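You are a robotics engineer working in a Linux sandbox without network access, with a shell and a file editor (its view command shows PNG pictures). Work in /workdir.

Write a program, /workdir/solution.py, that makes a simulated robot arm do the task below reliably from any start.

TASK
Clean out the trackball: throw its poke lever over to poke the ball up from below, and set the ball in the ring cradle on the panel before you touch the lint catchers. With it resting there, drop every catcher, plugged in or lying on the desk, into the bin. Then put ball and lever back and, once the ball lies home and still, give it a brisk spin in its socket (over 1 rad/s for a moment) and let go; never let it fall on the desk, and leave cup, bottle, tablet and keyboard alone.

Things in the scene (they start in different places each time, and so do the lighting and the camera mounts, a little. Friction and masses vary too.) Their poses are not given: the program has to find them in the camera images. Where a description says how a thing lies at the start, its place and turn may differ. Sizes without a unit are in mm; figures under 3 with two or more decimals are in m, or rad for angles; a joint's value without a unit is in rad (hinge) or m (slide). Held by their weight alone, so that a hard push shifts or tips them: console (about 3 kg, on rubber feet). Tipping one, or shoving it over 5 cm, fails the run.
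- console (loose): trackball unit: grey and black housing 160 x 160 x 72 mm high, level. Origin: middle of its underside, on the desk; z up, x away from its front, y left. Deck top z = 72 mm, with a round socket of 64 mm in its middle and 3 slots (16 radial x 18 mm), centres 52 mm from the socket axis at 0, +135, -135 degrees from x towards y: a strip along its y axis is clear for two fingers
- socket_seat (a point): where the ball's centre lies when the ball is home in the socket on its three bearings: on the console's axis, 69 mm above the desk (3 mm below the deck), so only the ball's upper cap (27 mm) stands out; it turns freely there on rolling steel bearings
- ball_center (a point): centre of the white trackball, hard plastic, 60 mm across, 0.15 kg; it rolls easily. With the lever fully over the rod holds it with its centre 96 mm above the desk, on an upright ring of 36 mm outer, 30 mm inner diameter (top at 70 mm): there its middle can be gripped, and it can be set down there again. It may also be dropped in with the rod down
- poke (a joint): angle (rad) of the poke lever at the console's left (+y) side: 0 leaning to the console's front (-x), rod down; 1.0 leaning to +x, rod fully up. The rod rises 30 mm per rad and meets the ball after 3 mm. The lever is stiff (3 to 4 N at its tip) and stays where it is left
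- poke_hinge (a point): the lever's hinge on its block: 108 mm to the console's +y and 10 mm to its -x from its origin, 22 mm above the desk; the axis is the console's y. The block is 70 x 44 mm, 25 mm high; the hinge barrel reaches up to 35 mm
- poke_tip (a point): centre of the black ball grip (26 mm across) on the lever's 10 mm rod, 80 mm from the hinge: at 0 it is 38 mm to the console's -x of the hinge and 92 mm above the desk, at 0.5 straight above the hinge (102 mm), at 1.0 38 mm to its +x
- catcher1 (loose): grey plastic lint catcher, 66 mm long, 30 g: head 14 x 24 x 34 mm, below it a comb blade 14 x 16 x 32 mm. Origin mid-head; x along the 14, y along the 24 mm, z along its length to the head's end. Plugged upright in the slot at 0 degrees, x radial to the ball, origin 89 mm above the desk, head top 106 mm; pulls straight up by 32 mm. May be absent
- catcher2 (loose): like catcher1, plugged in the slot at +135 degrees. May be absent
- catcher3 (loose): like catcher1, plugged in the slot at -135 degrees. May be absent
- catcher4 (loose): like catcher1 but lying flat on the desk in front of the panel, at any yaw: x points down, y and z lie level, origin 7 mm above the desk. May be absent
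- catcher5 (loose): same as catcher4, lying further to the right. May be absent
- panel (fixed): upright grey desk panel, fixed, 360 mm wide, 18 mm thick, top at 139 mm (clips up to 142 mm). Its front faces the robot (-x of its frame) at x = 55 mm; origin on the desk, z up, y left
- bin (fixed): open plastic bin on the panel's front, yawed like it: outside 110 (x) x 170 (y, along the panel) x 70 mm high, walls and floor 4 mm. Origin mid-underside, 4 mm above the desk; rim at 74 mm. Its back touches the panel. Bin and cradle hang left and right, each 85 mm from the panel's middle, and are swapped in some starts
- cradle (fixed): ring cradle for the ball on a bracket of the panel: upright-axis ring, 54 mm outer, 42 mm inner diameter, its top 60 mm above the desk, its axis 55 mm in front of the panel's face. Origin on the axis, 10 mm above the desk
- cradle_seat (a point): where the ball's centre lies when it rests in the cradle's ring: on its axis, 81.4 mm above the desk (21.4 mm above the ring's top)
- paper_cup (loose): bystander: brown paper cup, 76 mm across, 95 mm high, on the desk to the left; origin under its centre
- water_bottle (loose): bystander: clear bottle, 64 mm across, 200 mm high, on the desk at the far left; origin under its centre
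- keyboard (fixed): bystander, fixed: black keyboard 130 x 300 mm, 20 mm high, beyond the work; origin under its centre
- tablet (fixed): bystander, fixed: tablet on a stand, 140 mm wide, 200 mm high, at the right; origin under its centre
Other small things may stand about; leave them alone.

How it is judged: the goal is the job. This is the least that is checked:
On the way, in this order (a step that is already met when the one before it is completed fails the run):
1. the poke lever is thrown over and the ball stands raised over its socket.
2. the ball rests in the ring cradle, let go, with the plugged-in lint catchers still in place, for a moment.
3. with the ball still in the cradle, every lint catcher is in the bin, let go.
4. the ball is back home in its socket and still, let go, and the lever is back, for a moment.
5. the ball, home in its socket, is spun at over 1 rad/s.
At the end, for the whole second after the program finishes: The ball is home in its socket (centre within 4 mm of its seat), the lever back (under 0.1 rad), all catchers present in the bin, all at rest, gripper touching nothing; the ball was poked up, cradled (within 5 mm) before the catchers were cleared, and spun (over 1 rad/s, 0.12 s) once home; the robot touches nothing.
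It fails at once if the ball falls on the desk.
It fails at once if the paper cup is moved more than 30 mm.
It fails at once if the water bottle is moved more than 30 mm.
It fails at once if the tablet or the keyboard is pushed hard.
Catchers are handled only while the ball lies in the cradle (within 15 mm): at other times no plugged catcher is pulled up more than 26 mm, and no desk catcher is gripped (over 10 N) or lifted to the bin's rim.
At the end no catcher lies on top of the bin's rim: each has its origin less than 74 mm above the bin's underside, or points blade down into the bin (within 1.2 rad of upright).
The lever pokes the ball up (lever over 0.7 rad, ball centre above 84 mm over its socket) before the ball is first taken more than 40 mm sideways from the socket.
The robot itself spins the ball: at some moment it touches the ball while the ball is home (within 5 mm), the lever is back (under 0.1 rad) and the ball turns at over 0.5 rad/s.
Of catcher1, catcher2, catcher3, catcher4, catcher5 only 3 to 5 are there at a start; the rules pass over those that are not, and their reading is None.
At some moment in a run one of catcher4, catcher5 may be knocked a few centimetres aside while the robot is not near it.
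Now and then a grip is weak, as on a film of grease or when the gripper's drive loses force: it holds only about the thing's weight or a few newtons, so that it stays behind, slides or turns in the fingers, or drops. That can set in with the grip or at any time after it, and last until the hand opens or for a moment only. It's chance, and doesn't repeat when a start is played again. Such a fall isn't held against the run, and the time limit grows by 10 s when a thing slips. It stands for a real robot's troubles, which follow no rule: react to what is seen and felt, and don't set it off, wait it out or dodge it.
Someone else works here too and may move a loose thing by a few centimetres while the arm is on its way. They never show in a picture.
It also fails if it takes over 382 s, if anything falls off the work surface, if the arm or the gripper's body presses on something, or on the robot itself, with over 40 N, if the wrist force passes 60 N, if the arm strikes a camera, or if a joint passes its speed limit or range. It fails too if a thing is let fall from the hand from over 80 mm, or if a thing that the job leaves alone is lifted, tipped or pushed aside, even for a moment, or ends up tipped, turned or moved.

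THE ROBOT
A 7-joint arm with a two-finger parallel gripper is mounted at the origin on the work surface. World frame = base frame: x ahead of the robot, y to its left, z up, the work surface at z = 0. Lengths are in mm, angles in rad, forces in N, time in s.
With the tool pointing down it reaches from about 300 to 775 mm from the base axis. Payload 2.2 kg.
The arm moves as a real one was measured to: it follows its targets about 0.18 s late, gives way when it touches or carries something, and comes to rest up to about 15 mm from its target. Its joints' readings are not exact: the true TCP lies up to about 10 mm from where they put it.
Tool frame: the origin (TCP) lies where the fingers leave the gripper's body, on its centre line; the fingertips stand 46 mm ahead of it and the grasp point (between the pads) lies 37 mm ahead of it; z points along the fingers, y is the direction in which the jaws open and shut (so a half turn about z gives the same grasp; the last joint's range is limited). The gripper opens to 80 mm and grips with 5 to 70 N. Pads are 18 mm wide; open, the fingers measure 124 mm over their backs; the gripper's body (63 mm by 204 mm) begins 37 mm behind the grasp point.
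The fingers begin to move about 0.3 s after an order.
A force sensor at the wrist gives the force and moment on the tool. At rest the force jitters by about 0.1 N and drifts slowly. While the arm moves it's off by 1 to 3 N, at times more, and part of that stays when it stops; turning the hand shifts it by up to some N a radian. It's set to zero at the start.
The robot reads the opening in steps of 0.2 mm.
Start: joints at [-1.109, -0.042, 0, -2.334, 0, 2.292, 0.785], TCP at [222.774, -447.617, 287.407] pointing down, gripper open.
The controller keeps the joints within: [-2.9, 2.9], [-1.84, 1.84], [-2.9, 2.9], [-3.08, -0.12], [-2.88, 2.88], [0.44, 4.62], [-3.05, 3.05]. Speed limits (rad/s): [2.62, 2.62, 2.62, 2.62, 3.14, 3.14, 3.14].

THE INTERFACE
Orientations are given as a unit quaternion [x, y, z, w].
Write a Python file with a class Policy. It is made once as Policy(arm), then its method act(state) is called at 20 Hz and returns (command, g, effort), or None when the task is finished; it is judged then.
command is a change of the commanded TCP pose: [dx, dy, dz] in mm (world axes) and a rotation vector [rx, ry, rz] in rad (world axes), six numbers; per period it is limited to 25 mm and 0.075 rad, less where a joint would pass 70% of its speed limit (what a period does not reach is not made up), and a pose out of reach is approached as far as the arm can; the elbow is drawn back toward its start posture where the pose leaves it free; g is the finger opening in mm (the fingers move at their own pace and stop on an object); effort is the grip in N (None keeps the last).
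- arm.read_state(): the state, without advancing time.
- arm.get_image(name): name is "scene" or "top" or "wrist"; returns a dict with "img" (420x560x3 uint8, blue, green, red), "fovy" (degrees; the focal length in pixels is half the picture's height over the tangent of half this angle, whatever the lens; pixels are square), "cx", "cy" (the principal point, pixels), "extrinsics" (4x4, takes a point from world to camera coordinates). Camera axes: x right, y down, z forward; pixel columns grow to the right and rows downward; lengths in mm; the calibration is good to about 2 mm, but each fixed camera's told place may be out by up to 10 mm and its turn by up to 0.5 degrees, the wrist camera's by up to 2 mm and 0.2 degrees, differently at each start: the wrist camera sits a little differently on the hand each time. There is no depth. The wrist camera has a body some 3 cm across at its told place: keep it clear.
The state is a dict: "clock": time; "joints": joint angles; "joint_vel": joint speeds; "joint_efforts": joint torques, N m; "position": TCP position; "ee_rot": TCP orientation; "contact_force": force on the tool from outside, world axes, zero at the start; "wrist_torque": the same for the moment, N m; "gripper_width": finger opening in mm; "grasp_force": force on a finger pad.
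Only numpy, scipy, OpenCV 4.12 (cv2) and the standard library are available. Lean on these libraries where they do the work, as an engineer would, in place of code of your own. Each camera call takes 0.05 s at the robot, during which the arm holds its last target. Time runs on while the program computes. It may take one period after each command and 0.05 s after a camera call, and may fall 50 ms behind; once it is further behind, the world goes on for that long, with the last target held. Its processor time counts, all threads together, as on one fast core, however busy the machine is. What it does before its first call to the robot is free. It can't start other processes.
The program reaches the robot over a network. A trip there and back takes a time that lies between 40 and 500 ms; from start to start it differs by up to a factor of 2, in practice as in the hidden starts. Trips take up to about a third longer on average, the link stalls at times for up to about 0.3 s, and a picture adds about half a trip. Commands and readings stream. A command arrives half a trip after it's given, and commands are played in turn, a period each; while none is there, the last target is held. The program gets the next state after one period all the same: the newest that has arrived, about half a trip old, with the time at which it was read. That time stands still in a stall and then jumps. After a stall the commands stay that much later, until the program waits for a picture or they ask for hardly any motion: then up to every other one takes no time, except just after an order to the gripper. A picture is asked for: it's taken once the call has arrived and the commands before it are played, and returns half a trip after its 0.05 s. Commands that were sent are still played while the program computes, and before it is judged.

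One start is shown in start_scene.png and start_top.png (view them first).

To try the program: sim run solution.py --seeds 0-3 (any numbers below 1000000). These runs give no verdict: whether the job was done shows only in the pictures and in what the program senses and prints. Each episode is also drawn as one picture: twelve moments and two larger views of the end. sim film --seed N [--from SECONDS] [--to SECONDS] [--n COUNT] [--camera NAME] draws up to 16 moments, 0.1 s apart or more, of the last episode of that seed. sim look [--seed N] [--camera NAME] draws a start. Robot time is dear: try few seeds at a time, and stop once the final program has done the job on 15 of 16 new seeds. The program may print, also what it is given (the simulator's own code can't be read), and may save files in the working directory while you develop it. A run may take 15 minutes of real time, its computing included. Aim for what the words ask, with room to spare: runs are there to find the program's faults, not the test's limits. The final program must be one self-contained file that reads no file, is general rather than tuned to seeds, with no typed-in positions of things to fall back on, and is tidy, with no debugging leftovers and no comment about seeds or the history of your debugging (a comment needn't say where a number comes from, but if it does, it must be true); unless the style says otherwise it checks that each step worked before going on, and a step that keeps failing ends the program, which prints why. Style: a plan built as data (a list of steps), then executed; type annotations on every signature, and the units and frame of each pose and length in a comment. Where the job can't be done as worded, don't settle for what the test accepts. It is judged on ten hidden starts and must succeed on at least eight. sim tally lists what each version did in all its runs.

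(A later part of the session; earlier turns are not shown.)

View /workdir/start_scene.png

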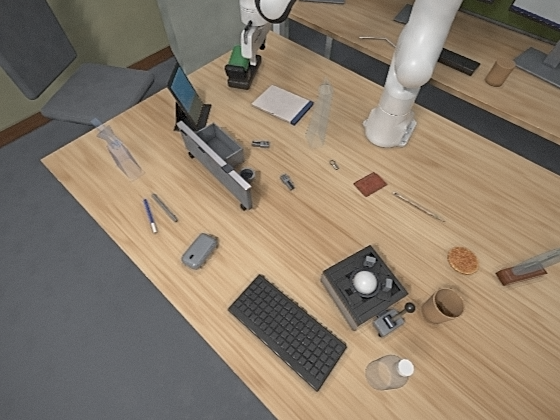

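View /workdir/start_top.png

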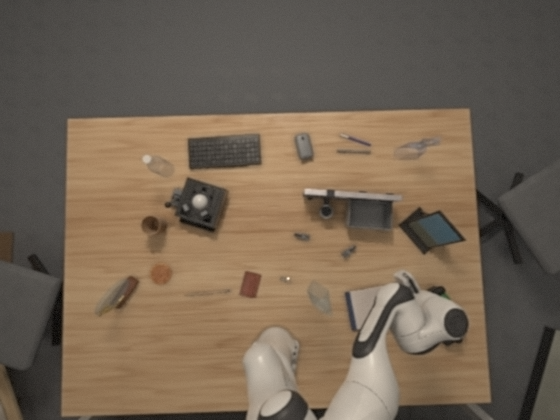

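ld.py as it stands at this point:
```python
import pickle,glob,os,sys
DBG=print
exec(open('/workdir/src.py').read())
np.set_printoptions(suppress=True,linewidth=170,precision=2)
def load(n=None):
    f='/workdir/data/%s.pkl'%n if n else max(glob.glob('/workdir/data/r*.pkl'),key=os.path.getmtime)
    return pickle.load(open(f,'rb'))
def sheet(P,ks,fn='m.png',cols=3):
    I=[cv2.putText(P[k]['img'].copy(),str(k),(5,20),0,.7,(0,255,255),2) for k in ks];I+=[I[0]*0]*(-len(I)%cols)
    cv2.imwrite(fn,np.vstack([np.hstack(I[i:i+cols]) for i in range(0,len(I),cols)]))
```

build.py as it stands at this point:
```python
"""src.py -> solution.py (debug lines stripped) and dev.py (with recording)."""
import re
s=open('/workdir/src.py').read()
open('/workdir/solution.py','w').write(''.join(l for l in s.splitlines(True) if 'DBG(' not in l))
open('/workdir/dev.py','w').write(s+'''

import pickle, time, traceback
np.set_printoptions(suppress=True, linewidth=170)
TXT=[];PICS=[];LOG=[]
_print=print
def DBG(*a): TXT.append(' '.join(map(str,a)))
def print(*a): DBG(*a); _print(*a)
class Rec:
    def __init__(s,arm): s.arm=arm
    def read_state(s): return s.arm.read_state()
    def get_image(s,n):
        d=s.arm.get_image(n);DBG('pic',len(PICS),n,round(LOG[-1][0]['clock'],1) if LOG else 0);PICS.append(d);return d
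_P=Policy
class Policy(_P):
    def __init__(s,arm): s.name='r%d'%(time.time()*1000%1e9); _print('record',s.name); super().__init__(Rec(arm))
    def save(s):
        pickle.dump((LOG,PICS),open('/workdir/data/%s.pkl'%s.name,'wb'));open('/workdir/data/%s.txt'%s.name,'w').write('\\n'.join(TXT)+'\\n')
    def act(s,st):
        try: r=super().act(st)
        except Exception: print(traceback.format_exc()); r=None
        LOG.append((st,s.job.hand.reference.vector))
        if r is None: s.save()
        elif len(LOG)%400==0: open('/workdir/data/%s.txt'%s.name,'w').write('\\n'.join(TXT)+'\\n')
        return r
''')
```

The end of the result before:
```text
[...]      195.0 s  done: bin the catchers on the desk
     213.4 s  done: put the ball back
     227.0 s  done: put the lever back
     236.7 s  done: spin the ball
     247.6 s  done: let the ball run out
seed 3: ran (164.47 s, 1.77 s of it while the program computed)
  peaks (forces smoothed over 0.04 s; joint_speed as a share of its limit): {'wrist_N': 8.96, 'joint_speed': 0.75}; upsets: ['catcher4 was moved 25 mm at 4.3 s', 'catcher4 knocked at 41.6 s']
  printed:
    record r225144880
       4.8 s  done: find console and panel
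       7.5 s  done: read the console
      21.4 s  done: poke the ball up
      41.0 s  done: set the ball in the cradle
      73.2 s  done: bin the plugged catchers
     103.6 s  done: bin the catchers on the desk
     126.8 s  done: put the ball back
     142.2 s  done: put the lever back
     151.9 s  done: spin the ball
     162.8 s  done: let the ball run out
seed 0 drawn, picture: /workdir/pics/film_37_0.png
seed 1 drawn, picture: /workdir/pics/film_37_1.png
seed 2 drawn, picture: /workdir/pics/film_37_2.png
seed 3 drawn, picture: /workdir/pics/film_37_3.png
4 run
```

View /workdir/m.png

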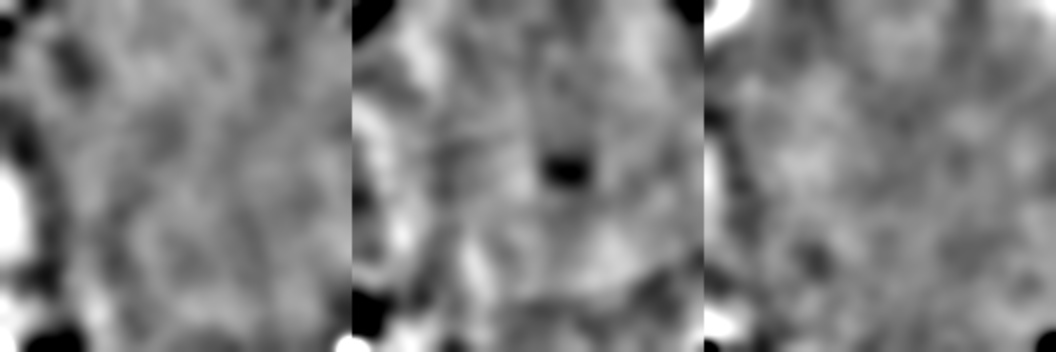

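```bash
cd /workdir; sed -i "s/s.name='r%d'%(time.time()\*1000%1e9)/s.name='r'+__import__('uuid').uuid4().hex[:6]/" build.py; sed -n '/done: bin the plugged/,/done: bin the catchers on/p' data/r225144714.txt;  grep -c . data/r225144709.txt; sed -n '/done: bin the plugged/,/done: bin the catchers on/p' data/r225144709.txt | head -70; python3 -c "
from ld import *
L,P=load('r225144714');sheet(P,range(13,25))"
```

View /workdir/m.png

```text
 101.1 s  done: bin the plugged catchers
pic 13 wrist 103.9
reg console 0.0 [565.5 117.8   2.5]
reg panel 0.38 [ 483.3 -259.6    5.7]
patch [ 432. -151.    6.] 1296.0 0.8 False [ 426. -139.    6.] 5.17
patch [462. -84.   6.] 1300.0 0.81 False [450. -80.   6.] 5.95
patch [ 492. -152.    6.] 712.0 0.08 False [ 500. -148.    6.] 0.13
patch [ 565. -104.    6.] 912.0 0.03 False [575. -90.   6.] 4.45
pic 14 wrist 107.0
reg console 0.0 [565.5 117.8   2.5]
reg panel 0.0 [ 483.3 -259.6    5.7]
patch [ 436. -146.    6.] 1364.0 0.93 False [ 430. -134.    6.] 5.14
patch [465. -79.   6.] 1272.0 0.88 False [453. -75.   6.] 5.95
patch [ 483. -181.    6.] 1152.0 0.57 True [ 479. -177.    6.] 4.65
patch [ 561. -103.    6.] 452.0 0.0 False [ 598. -135.    6.] 4.41
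choose [460.3  -77.4   14.67  -0.33   0.     0.  ] 46.0 0.03 room 10.0
settle 109.8 2 [-0.6 -0.6  1.2] [-0.001 -0.001 -0.002] [0.9 0.  5.1] [ 0.   0.4 -0.1]
settle 113.0 27 [ 0.3 -0.1 -0.7] [ 0.001 -0.    -0.   ] [ 2.1 -0.3  1.7] [0.2 0.5 0. ]
grip 114.5 23.816 24.909875528110206 [ 0.69  2.29  0.08  0.   -0.    0.  ] [-0.1  0.2  0.2]
choose [ 444.37 -357.25   70.11   -0.33    0.45    0.  ] 41.816 1.82 room 10.1
settle 119.9 19 [-1.7 -1.2  1.8] [-0.006  0.     0.005] [ 1.6 -0.4  2.4] [-0.2  0.4 -0.3]
pic 15 wrist 124.9
reg console 0.0 [565.5 117.8   2.5]
reg panel 0.21 [ 483.8 -257.1    5.7]
patch [ 431. -150.    6.] 1248.0 0.78 False [ 426. -138.    6.] 5.14
patch [ 495. -149.    6.] 836.0 0.14 False [ 488. -159.    6.] 0.72
patch [570. -99.   6.] 1572.0 0.19 True [600. -72.   6.] 4.78
patch [605. -70.   6.] 496.0 0.2 True [600. -71.   6.] 4.78
pic 16 wrist 128.1
reg console 0.0 [565.5 117.8   2.5]
reg panel 0.0 [ 483.3 -259.6    5.7]
patch [ 434. -145.    6.] 1268.0 0.9 False [ 429. -134.    6.] 5.14
patch [ 505. -149.    6.] 1440.0 0.5 False [ 497. -150.    6.] 0.33
choose [ 427.78 -131.47   14.67    2.      0.      0.  ] 46.0 0.43 room 12.0
settle 132.3 2 [ 0.6 -0.6  1.2] [-0.005 -0.006  0.007] [ 1.7 -0.5  2.6] [-0.6  0.4  0.2]
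settle 134.2 2 [ 0.6 -0.4  0.4] [-0.001 -0.005  0.005] [ 1.7 -0.5  2.6] [-0.8  0.3 -0.1]
grip 135.8 23.816 24.690251648426056 [ 0.58 -0.49 -0.43  0.   -0.    0.  ] [-0.7  0.5 -0.1]
choose [ 443.11 -320.8    75.44    2.81    0.3     0.  ] 41.816 1.76 room 12.0
settle 139.5 2 [ 0.7 -0.3  2.3] [-0.005 -0.003  0.006] [ 1.9 -0.5  2.9] [-0.8  0.1 -0.2]
pic 17 wrist 144.4
reg console 0.24 [560.8 119.    2.5]
reg panel 0.27 [ 483.8 -260.8    5.7]
patch [ 499. -152.    6.] 756.0 0.12 False [ 505. -149.    6.] 0.13
patch [ 575. -103.    6.] 1468.0 0.4 True [621. -84.   6.] 1.49
patch [ 607. -454.    6.] 1432.0 0.46 False [ 620. -467.    6.] 2.08
patch [609. -77.   6.] 544.0 0.46 False [634. -49.   6.] 4.52
patch [631. -55.   6.] 1196.0 0.0 False [ 615. -103.    6.] 1.69
pic 18 wrist 148.1
reg console 0.0 [565.5 117.8   2.5]
reg panel 0.0 [ 483.8 -260.8    5.7]
patch [ 504. -146.    6.] 244.0 0.33 True [ 506. -130.    6.] 4.68
patch [748.  48.   6.] 852.0 0.39 False [748.  48.   6.] 1.72
choose [748.07  44.77  14.67   1.72   0.     0.  ] 46.0 0.28 room 12.0
settle 151.6 12 [-0.2 -0.2  1.9] [-0.004  0.001  0.005] [ 1.6 -1.3  4. ] [-1.   0.3 -0. ]
settle 155.8 49 [ -0.3  -0.3 -10.2] [-0.    -0.001 -0.002] [ 1.6 -1.3  4. ] [-5.1  1.3  7.3]
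grip 157.7 0.458 7.034358833316219 [ -4.67  -0.31 -17.67  -0.     0.01  -0.  ] [-6.9  0.3 14. ]
 158.9 s  bin the catchers on the desk, try 1: the fingers closed to 0 mm with 7 N
pic 19 wrist 163.0
reg console 0.31 [560.9 119.    2.5]
reg panel 0.27 [ 465.5 -262.3    5.7]
patch [ 499. -151.    6.] 708.0 0.12 False [ 504. -149.    6.] 0.16
patch [ 574. -103.    6.] 1528.0 0.04 False [ 534. -146.    6.] 3.18
patch [ 611. -444.    6.] 2456.0 0.53 False [ 610. -424.    6.] 4.25
patch [ 611. -444.    6.] 2456.0 0.46 False [ 621. -478.    6.] 1.46
patch [608. -76.   6.] 404.0 0.03 False [615. -90.   6.] 4.71
pic 20 wrist 166.4
reg console 0.46 [564.2 118.    2.5]
reg panel 0.0 [ 483.8 -260.8    5.7]
patch [ 471. -197.    6.] 1292.0 0.43 False [ 467. -206.    6.] 1.14
patch [ 581. -108.    6.] 2020.0 0.32 False [ 604. -103.    6.] 2.8
patch [ 581. -108.    6.] 2020.0 0.32 False [ 604. -103.    6.] 2.8
patch [ 563. -165.    6.] 180.0 0.04 False [ 549. -190.    6.] 5.91
pic 21 wrist 169.0
reg console 0.0 [564.2 118.    2.5]
reg panel 0.16 [ 476.9 -264.8    5.7]
patch [ 504. -162.    6.] 1364.0 0.34 False [ 499. -158.    6.] 0.39
patch [ 519. -262.    6.] 196.0 0.0 False [ 538. -285.    6.] 4.04
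patch [587. -93.   6.] 1440.0 0.0 False [ 621. -141.    6.] 4.2
pic 22 wrist 171.7
reg console 0.31 [561.  119.2   2.5]
reg panel 0.18 [ 469.7 -260.5    5.7]
patch [ 498. -152.    6.] 740.0 0.1 False [ 506. -148.    6.] 0.1
patch [ 575. -102.    6.] 1416.0 0.02 False [ 535. -147.    6.] 3.13
patch [ 611. -443.    6.] 2548.0 0.53 False [ 611. -423.    6.] 4.22
patch [ 611. -443.    6.] 2548.0 0.44 False [ 620. -477.    6.] 1.43
patch [609. -75.   6.] 504.0 0.01 False [ 618. -101.    6.] 1.79
pic 23 wrist 175.0
reg console 0.46 [564.2 118.1   2.5]
reg panel 0.0 [ 483.8 -260.8    5.7]
patch [ 471. -195.    6.] 1248.0 0.43 False [ 466. -207.    6.] 1.14
patch [ 579. -113.    6.] 2264.0 0.31 False [ 604. -103.    6.] 2.79
patch [ 579. -113.    6.] 2264.0 0.31 False [ 604. -103.    6.] 2.79
pic 24 wrist 177.5
reg console 0.0 [564.2 118.1   2.5]
reg panel 0.25 [ 490.  -265.2    5.7]
patch [ 512. -149.    6.] 860.0 0.29 False [ 500. -156.    6.] 0.33
patch [ 522. -261.    6.] 176.0 0.0 False [ 499. -288.    6.] 3.21
patch [589. -80.   6.] 692.0 0.0 False [ 604. -111.    6.] 0.42
 177.6 s  bin the catchers on the desk, try 2: a catcher lies where the fingers cannot get at it
pic 25 wrist 186.9
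reg console 0.3 [561.3 119.3   2.5]
reg panel 0.59 [ 491.8 -264.9    5.7]
pic 26 wrist 189.0
reg console 0.43 [563.  118.7   2.5]
reg panel 0.23 [ 493.6 -274.7    5.7]
patch [628. -94.   6.] 204.0 0.14 False [ 622. -101.    6.] 2.93
pic 27 wrist 191.3
reg console 0.0 [563.  118.7   2.5]
reg panel 0.12 [ 492.4 -255.5    5.7]
pic 28 wrist 195.0
cradled [-0.4 -0.4  0. ] 0.38
 195.0 s  done: bin the catchers on the desk
216
 100.7 s  done: bin the plugged catchers
pic 13 wrist 103.5
reg console 0.0 [573.1  65.4   3.3]
reg panel 0.3 [ 542.  -245.9    5.4]
patch [284.  77.   5.] 592.0 -0.77 False [282.  80.   5.] 4.55
patch [ 405. -203.    5.] 1320.0 0.82 False [ 412. -193.    5.] 4.09
patch [446. -89.   5.] 1348.0 0.82 False [433. -85.   5.] 5.98
patch [ 553. -133.    5.] 936.0 0.32 False [ 546. -145.    5.] 0.84
pic 14 wrist 106.7
reg console 0.0 [573.1  65.4   3.3]
reg panel 0.0 [ 542.  -245.9    5.4]
patch [ 411. -195.    5.] 1252.0 0.95 False [ 417. -187.    5.] 4.1
patch [451. -84.   5.] 1340.0 0.93 False [438. -80.   5.] 5.98
choose [445.25 -82.11  14.38  -0.05   0.     0.  ] 56.0 0.38 room 12.0
settle 109.1 2 [-0.1 -0.3  0.7] [-0.003  0.    -0.002] [ 0.4 -0.4  5.5] [-2.1 -0.4  0.1]
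settle 112.3 28 [ 0.3  0.6 -0.5] [ 0.001 -0.    -0.001] [2.3 0.5 1.2] [-1.8 -0.4  0.2]
grip 114.0 27.022000000000002 23.223784836942325 [-0.11  0.9  -0.27  0.    0.   -0.  ] [-1.7 -0.6  0.4]
choose [ 505.74 -340.43   71.11   -0.32    0.45    0.  ] 45.022000000000006 1.85 room 11.4
settle 118.4 7 [-1.3 -1.9  2.9] [-0.003 -0.001 -0.002] [2.1 0.2 1.6] [-1.4  0.3 -0.8]
pic 15 wrist 123.5
reg console 0.0 [573.1  65.4   3.3]
reg panel 0.23 [ 536.  -235.3    5.4]
patch [282.  72.   5.] 600.0 -0.7 True [280.  43.   5.] 1.33
patch [ 404. -204.    5.] 1324.0 0.82 False [ 412. -193.    5.] 4.09
patch [ 551. -135.    5.] 952.0 0.35 False [ 545. -146.    5.] 0.84
pic 16 wrist 126.4
reg console 0.0 [573.1  65.4   3.3]
reg panel 0.0 [ 542.  -245.9    5.4]
patch [ 405. -200.    5.] 1320.0 0.92 False [ 413. -189.    5.] 4.1
choose [ 403.66 -201.91   16.32   -0.61    0.25    0.  ] 80.0 0.98 room 12.0
settle 129.0 4 [-0.1  0.3  0.8] [-0.001 -0.003  0.003] [2.1 0.2 1.7] [-0.8  0.  -0.1]
settle 130.9 2 [ 0.1 -0.1  0.2] [ 0.004 -0.005 -0.006] [2.2 0.2 1.7] [-0.8  0.2 -0.1]
grip 132.4 65.723 24.999840259552002 [-0.15 -0.46 -0.64  0.   -0.   -0.  ] [-1.   0.2 -0. ]
choose [ 516.88 -326.32   64.76    2.82    0.      0.  ] 80.0 2.65 room 12.0
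settle 139.0 6 [ 0.3 -0.6  3.4] [-0.004 -0.007 -0.001] [ 2.4 -0.   2.8] [ 0.7 -3.1 -0.1]
pic 17 wrist 143.9
reg console 0.41 [559.7  61.4   3.3]
reg panel 0.69 [ 546.  -242.7    5.4]
patch [286.  71.   5.] 700.0 -0.65 True [285.  41.   5.] 1.33
pic 18 wrist 146.6
reg console 0.19 [559.8  59.4   3.3]
reg panel 0.11 [ 547.8 -255.1    5.4]
patch [665. 107.   5.] 1324.0 0.57 True [664.   9.   5.] 1.59
pic 19 wrist 148.8
reg console 0.13 [559.7  60.2   3.3]
reg panel 0.0 [ 546.  -242.7    5.4]
patch [646.  89.   5.] 180.0 0.37 True [641. 120.   5.] 1.59
pic 20 wrist 151.8
reg console 0.42 [560.2  61.    3.3]
reg panel 0.68 [ 545.2 -249.5    5.4]
patch [286.  68.   5.] 768.0 -0.62 True [285.  40.   5.] 1.33
pic 21 wrist 154.3
reg console 0.47 [562.3  69.4   3.3]
reg panel 0.11 [ 550.  -264.1    5.4]
patch [627. 243.   5.] 184.0 0.05 False [624. 252.   5.] 0.98
pic 22 wrist 156.8
reg console 0.0 [562.3  69.4   3.3]
reg panel 0.0 [ 545.2 -249.5    5.4]
pic 23 wrist 160.6
cradled [-1.1 -0.8  0. ] 0.4
 160.6 s  done: bin the catchers on the desk
```

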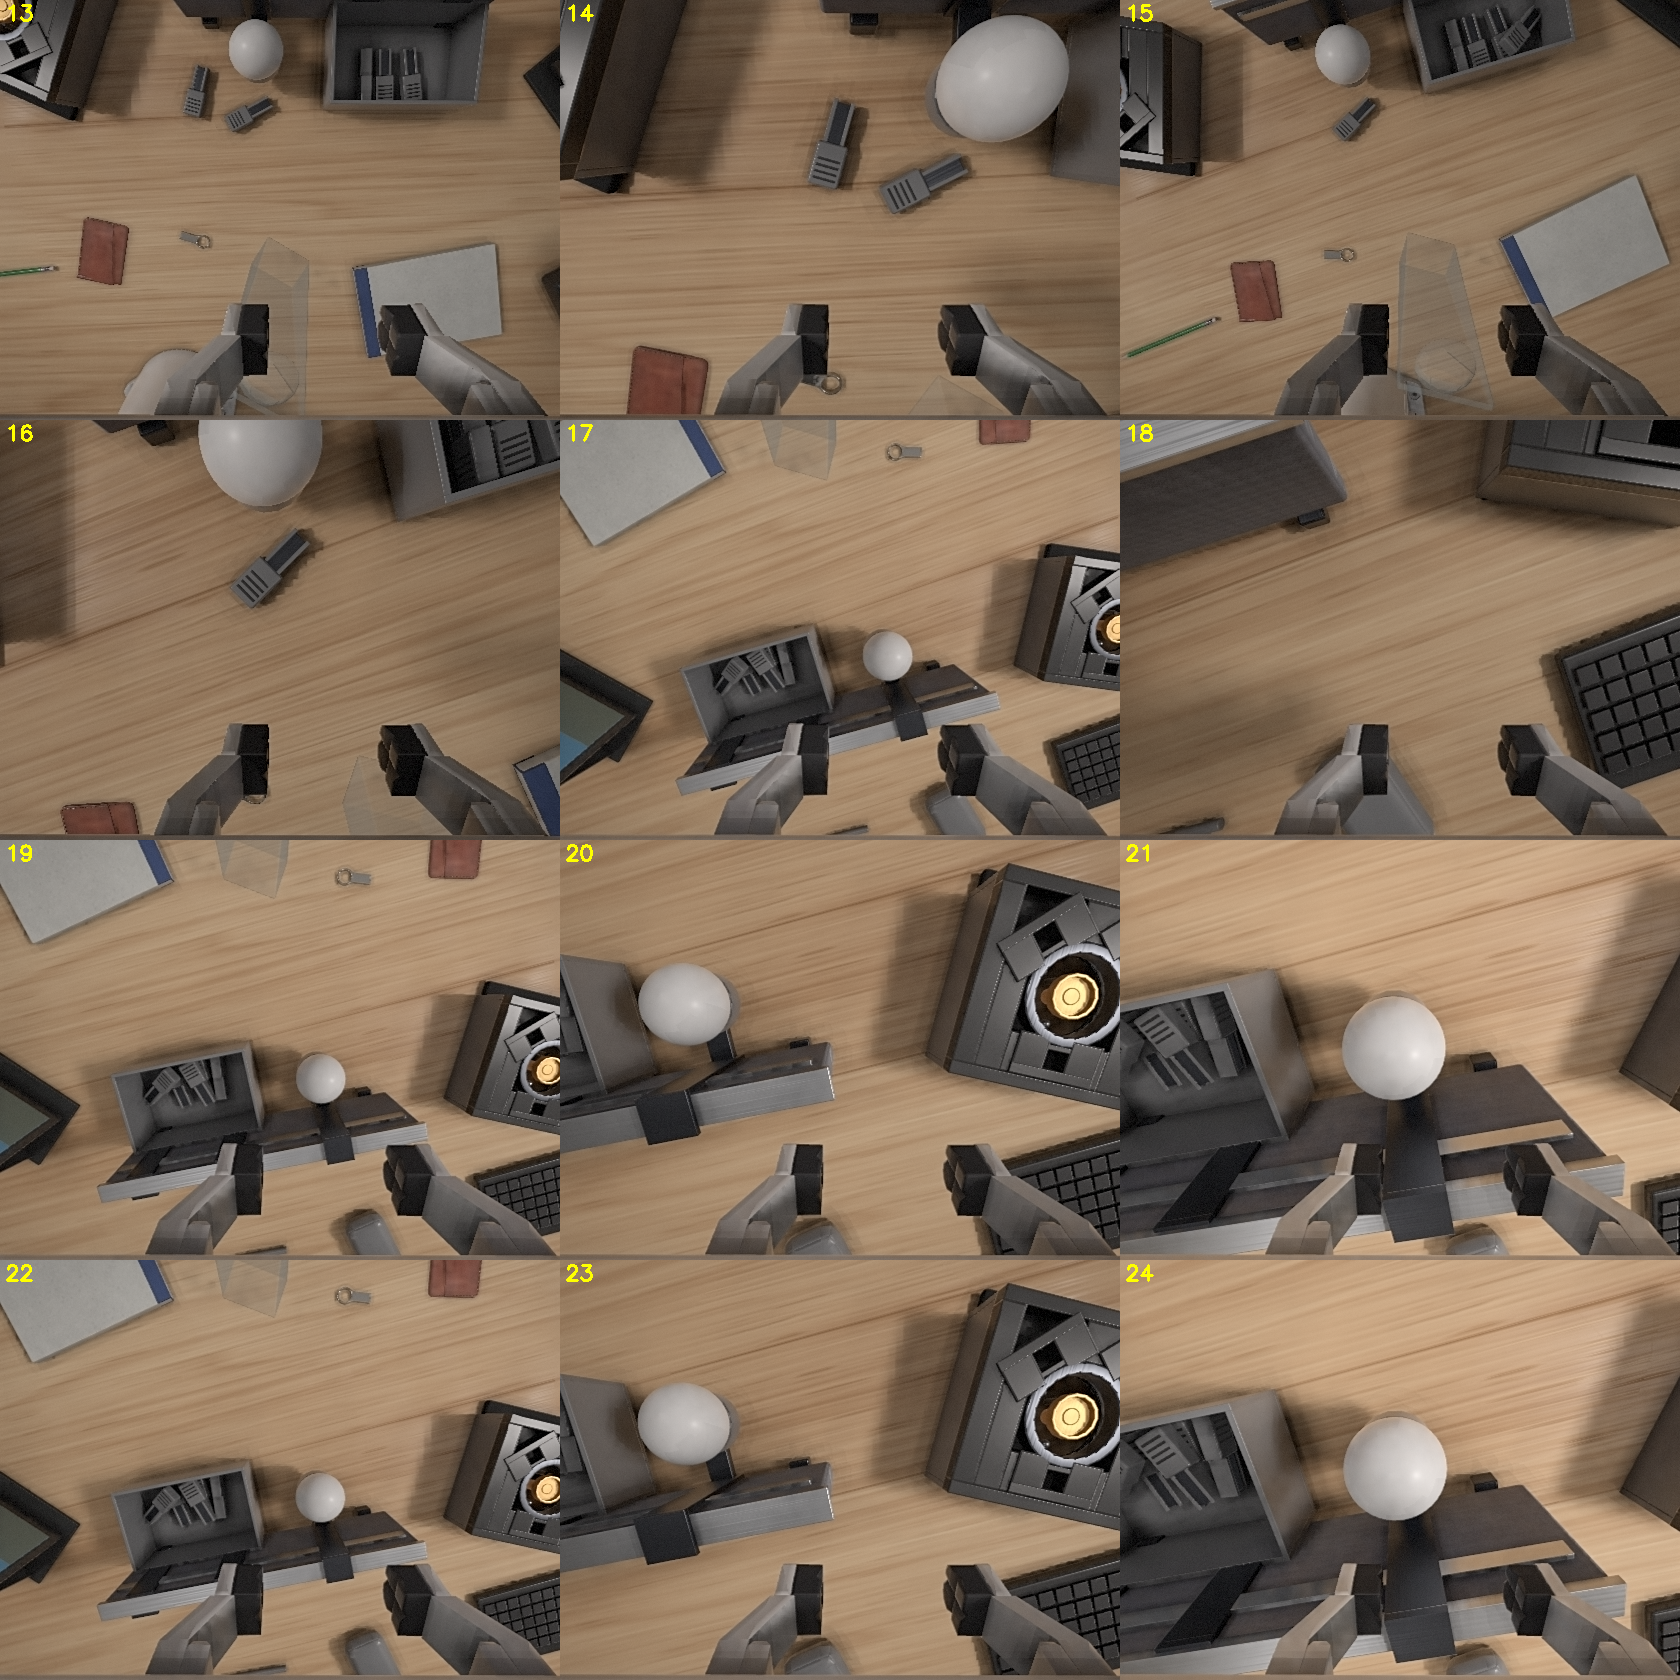

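```bash
cd /workdir; head -12 data/r225144714.txt; cat > t6.py <<'E'
from ld import *
import re
for f in sorted(glob.glob('data/r22*.txt'))[-4:]:
    T=open(f).read();L,P=load(f[5:-4])
    m=re.findall(r'^panel Frame\(origin=array\((\[.*?\])\), yaw=np.float64\((.*?)\)\)$',T,re.M)[-1];p=Frame(np.array(eval(m[0])),float(m[1]))
    by=find_panel(View(P[1]),WORK_AREA,np.arange(-.7,.71,.035))[1];seat=p.to_world([0,-by,81.4]);print(f,p.origin,p.yaw,by)
    for k in range(8,len(P)):
        v=View(P[k]);c,s=measure_ball(v,seat,20,0)
        if s>.2:print(k,c-seat,round(s,2),v.eye-seat,np.linalg.inv(v.extrinsics)[:3,2])
E
python3 t6.py
```

```text
pic 0 wrist 0
pic 1 top 0
clutter [(array([ 214., -452.,   60.]), array([ 74., 168.,  60.])), (array([ 448., -580.,   60.]), array([40., 76., 60.]))]
pic 2 wrist 3.3
panel Frame(origin=array([ 498., -244.,    0.]), yaw=-0.034999999999999365) Frame(origin=array([ 487.15354638, -257.21727475,    3.20501337]), yaw=np.float64(-0.04804356950680299))
pic 3 wrist 5.0
panel Frame(origin=array([ 488.27731676, -255.85763052,    5.66867631]), yaw=np.float64(-0.042439578275392555))
   5.1 s  done: find console and panel
pic 4 wrist 7.7
console 7.7 [565.7 118.9   2.6] -0.463
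ball [-0.1  0.2 70.5] 0.88
slot 2.41 2.41
data/r224778278.txt [ 587.17 -166.12    0.9 ] -0.2153792600144428 85.0
8 [-1.25  0.38  0.  ] 0.45 [  5.66  32.06 210.4 ] [-0.08  0.02 -1.  ]
15 [ 3.25 -3.75  0.  ] 0.3 [-41.99 276.35 263.18] [ 0.17 -0.04 -0.98]
16 [-4.12 -0.38  0.  ] 0.69 [-110.71    0.84  263.22] [ 0.18 -0.03 -0.98]
17 [-5.    1.62  0.  ] 0.58 [-115.35  -37.35  168.16] [ 0.18 -0.03 -0.98]
18 [ 2.88 -3.75  0.  ] 0.33 [-40.36 271.12 263.8 ] [ 0.17 -0.04 -0.99]
19 [-4.12 -0.38  0.  ] 0.7 [-109.75    0.27  260.97] [ 0.17 -0.04 -0.98]
20 [-2.5   3.38  0.  ] 0.67 [-161.     37.95  161.4 ] [ 0.2  -0.31 -0.93]
21 [-0.88  0.38  0.  ] 0.45 [  9.16  32.61 207.23] [-0.08  0.01 -1.  ]
data/r225144709.txt [ 542.8  -243.14    5.38] -0.074419183668816 -85.0
8 [-1.25 -0.38  0.  ] 0.46 [ -2.84 -35.46 211.64] [-0.08  0.01 -1.  ]
13 [-2.  0.  0.] 0.39 [-138.66  -53.75  365.44] [-0.18  0.   -0.98]
15 [-2.88 -0.75  0.  ] 0.32 [-142.4   -53.13  364.69] [-0.18 -0.02 -0.98]
17 [ 1.75 -2.12  0.  ] 0.52 [-141.09  -54.1   364.84] [ 0.18  0.01 -0.98]
18 [ 6.62 -2.5   0.  ] 0.61 [ 14.55 112.92 225.43] [ 0.17  0.01 -0.98]
20 [ 1.62 -2.5   0.  ] 0.51 [-136.24  -57.27  363.71] [ 0.17  0.02 -0.99]
21 [ 6.62 -1.25  0.  ] 0.66 [-27.58 117.09 225.82] [ 0.17  0.01 -0.98]
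22 [0.12 1.62 0.  ] 0.55 [-164.31   -0.65  153.01] [ 0.28 -0.24 -0.93]
23 [-1.25 -0.75  0.  ] 0.4 [ -0.91 -33.32 207.79] [-0.08  0.   -1.  ]
data/r225144714.txt [ 488.28 -255.86    5.67] -0.042439578275392555 -85.0
8 [-0.38 -0.38  0.  ] 0.5 [ -1.93 -35.36 210.41] [-0.08  0.01 -1.  ]
10 [ 8.75 -0.38  0.  ] 0.26 [119.68 303.84 207.37] [-0.35 -0.11 -0.93]
11 [ 8.75 -0.38  0.  ] 0.24 [118.74 302.33 205.66] [-0.35 -0.11 -0.93]
13 [-0.38 -0.38  0.  ] 0.6 [-107.94  -20.95  365.  ] [-0.18  0.   -0.98]
14 [3.38 4.12 0.  ] 0.79 [-27.69  87.18 166.92] [-0.18  0.   -0.98]
15 [-0.88  0.38  0.  ] 0.6 [-115.88  -22.5   365.98] [-0.17  0.05 -0.98]
16 [2.12 4.62 0.  ] 0.38 [-59.97  16.94 164.61] [-0.17  0.06 -0.98]
17 [ 2.88 -2.5   0.  ] 0.55 [-112.14  -23.32  364.47] [ 0.16 -0.06 -0.99]
19 [ 2.88 -2.12  0.  ] 0.55 [-110.66  -26.54  364.41] [ 0.16 -0.04 -0.99]
20 [ 6.75 -1.25  0.  ] 0.61 [ 24.18 109.67 226.27] [ 0.17 -0.04 -0.98]
21 [ 3.38 -0.38  0.  ] 0.69 [-60.27  19.28 166.17] [ 0.35 -0.09 -0.93]
22 [ 2.88 -2.12  0.  ] 0.55 [-110.19  -25.83  364.67] [ 0.17 -0.04 -0.99]
23 [ 6.75 -1.25  0.  ] 0.61 [ 24.38 110.18 226.15] [ 0.17 -0.04 -0.98]
24 [ 3.38 -0.38  0.  ] 0.69 [-60.82  18.41 166.16] [ 0.35 -0.09 -0.93]
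25 [ 2.88 -2.5   0.  ] 0.54 [-107.18  -27.93  364.94] [ 0.17 -0.04 -0.99]
26 [ 6.62 -0.88  0.  ] 0.66 [ -2.44 107.89 226.79] [ 0.17 -0.04 -0.99]
27 [0.38 0.88 0.  ] 0.68 [-152.55  -11.54  153.55] [ 0.29 -0.21 -0.93]
28 [-0.5  -0.38  0.  ] 0.38 [ -0.43 -35.51 208.79] [-0.08  0.   -1.  ]
data/r225144880.txt [ 490.8  -262.25    0.53] -0.1530263196195752 85.0
8 [-0.5   0.38  0.  ] 0.51 [  3.83  33.79 211.84] [-0.08  0.02 -1.  ]
12 [ 2.88 -1.25  0.  ] 0.53 [-92.42 125.88 368.3 ] [-0.18  0.02 -0.98]
14 [ 3.25 -0.5   0.  ] 0.56 [-96.14 127.73 359.53] [-0.14  0.03 -0.99]
16 [-3.75  3.38  0.  ] 0.38 [-165.33   20.52  145.16] [ 0.23  0.06 -0.97]
17 [0.25 0.38 0.  ] 0.51 [  6.58  52.73 198.2 ] [-0.08 -0.   -1.  ]
```

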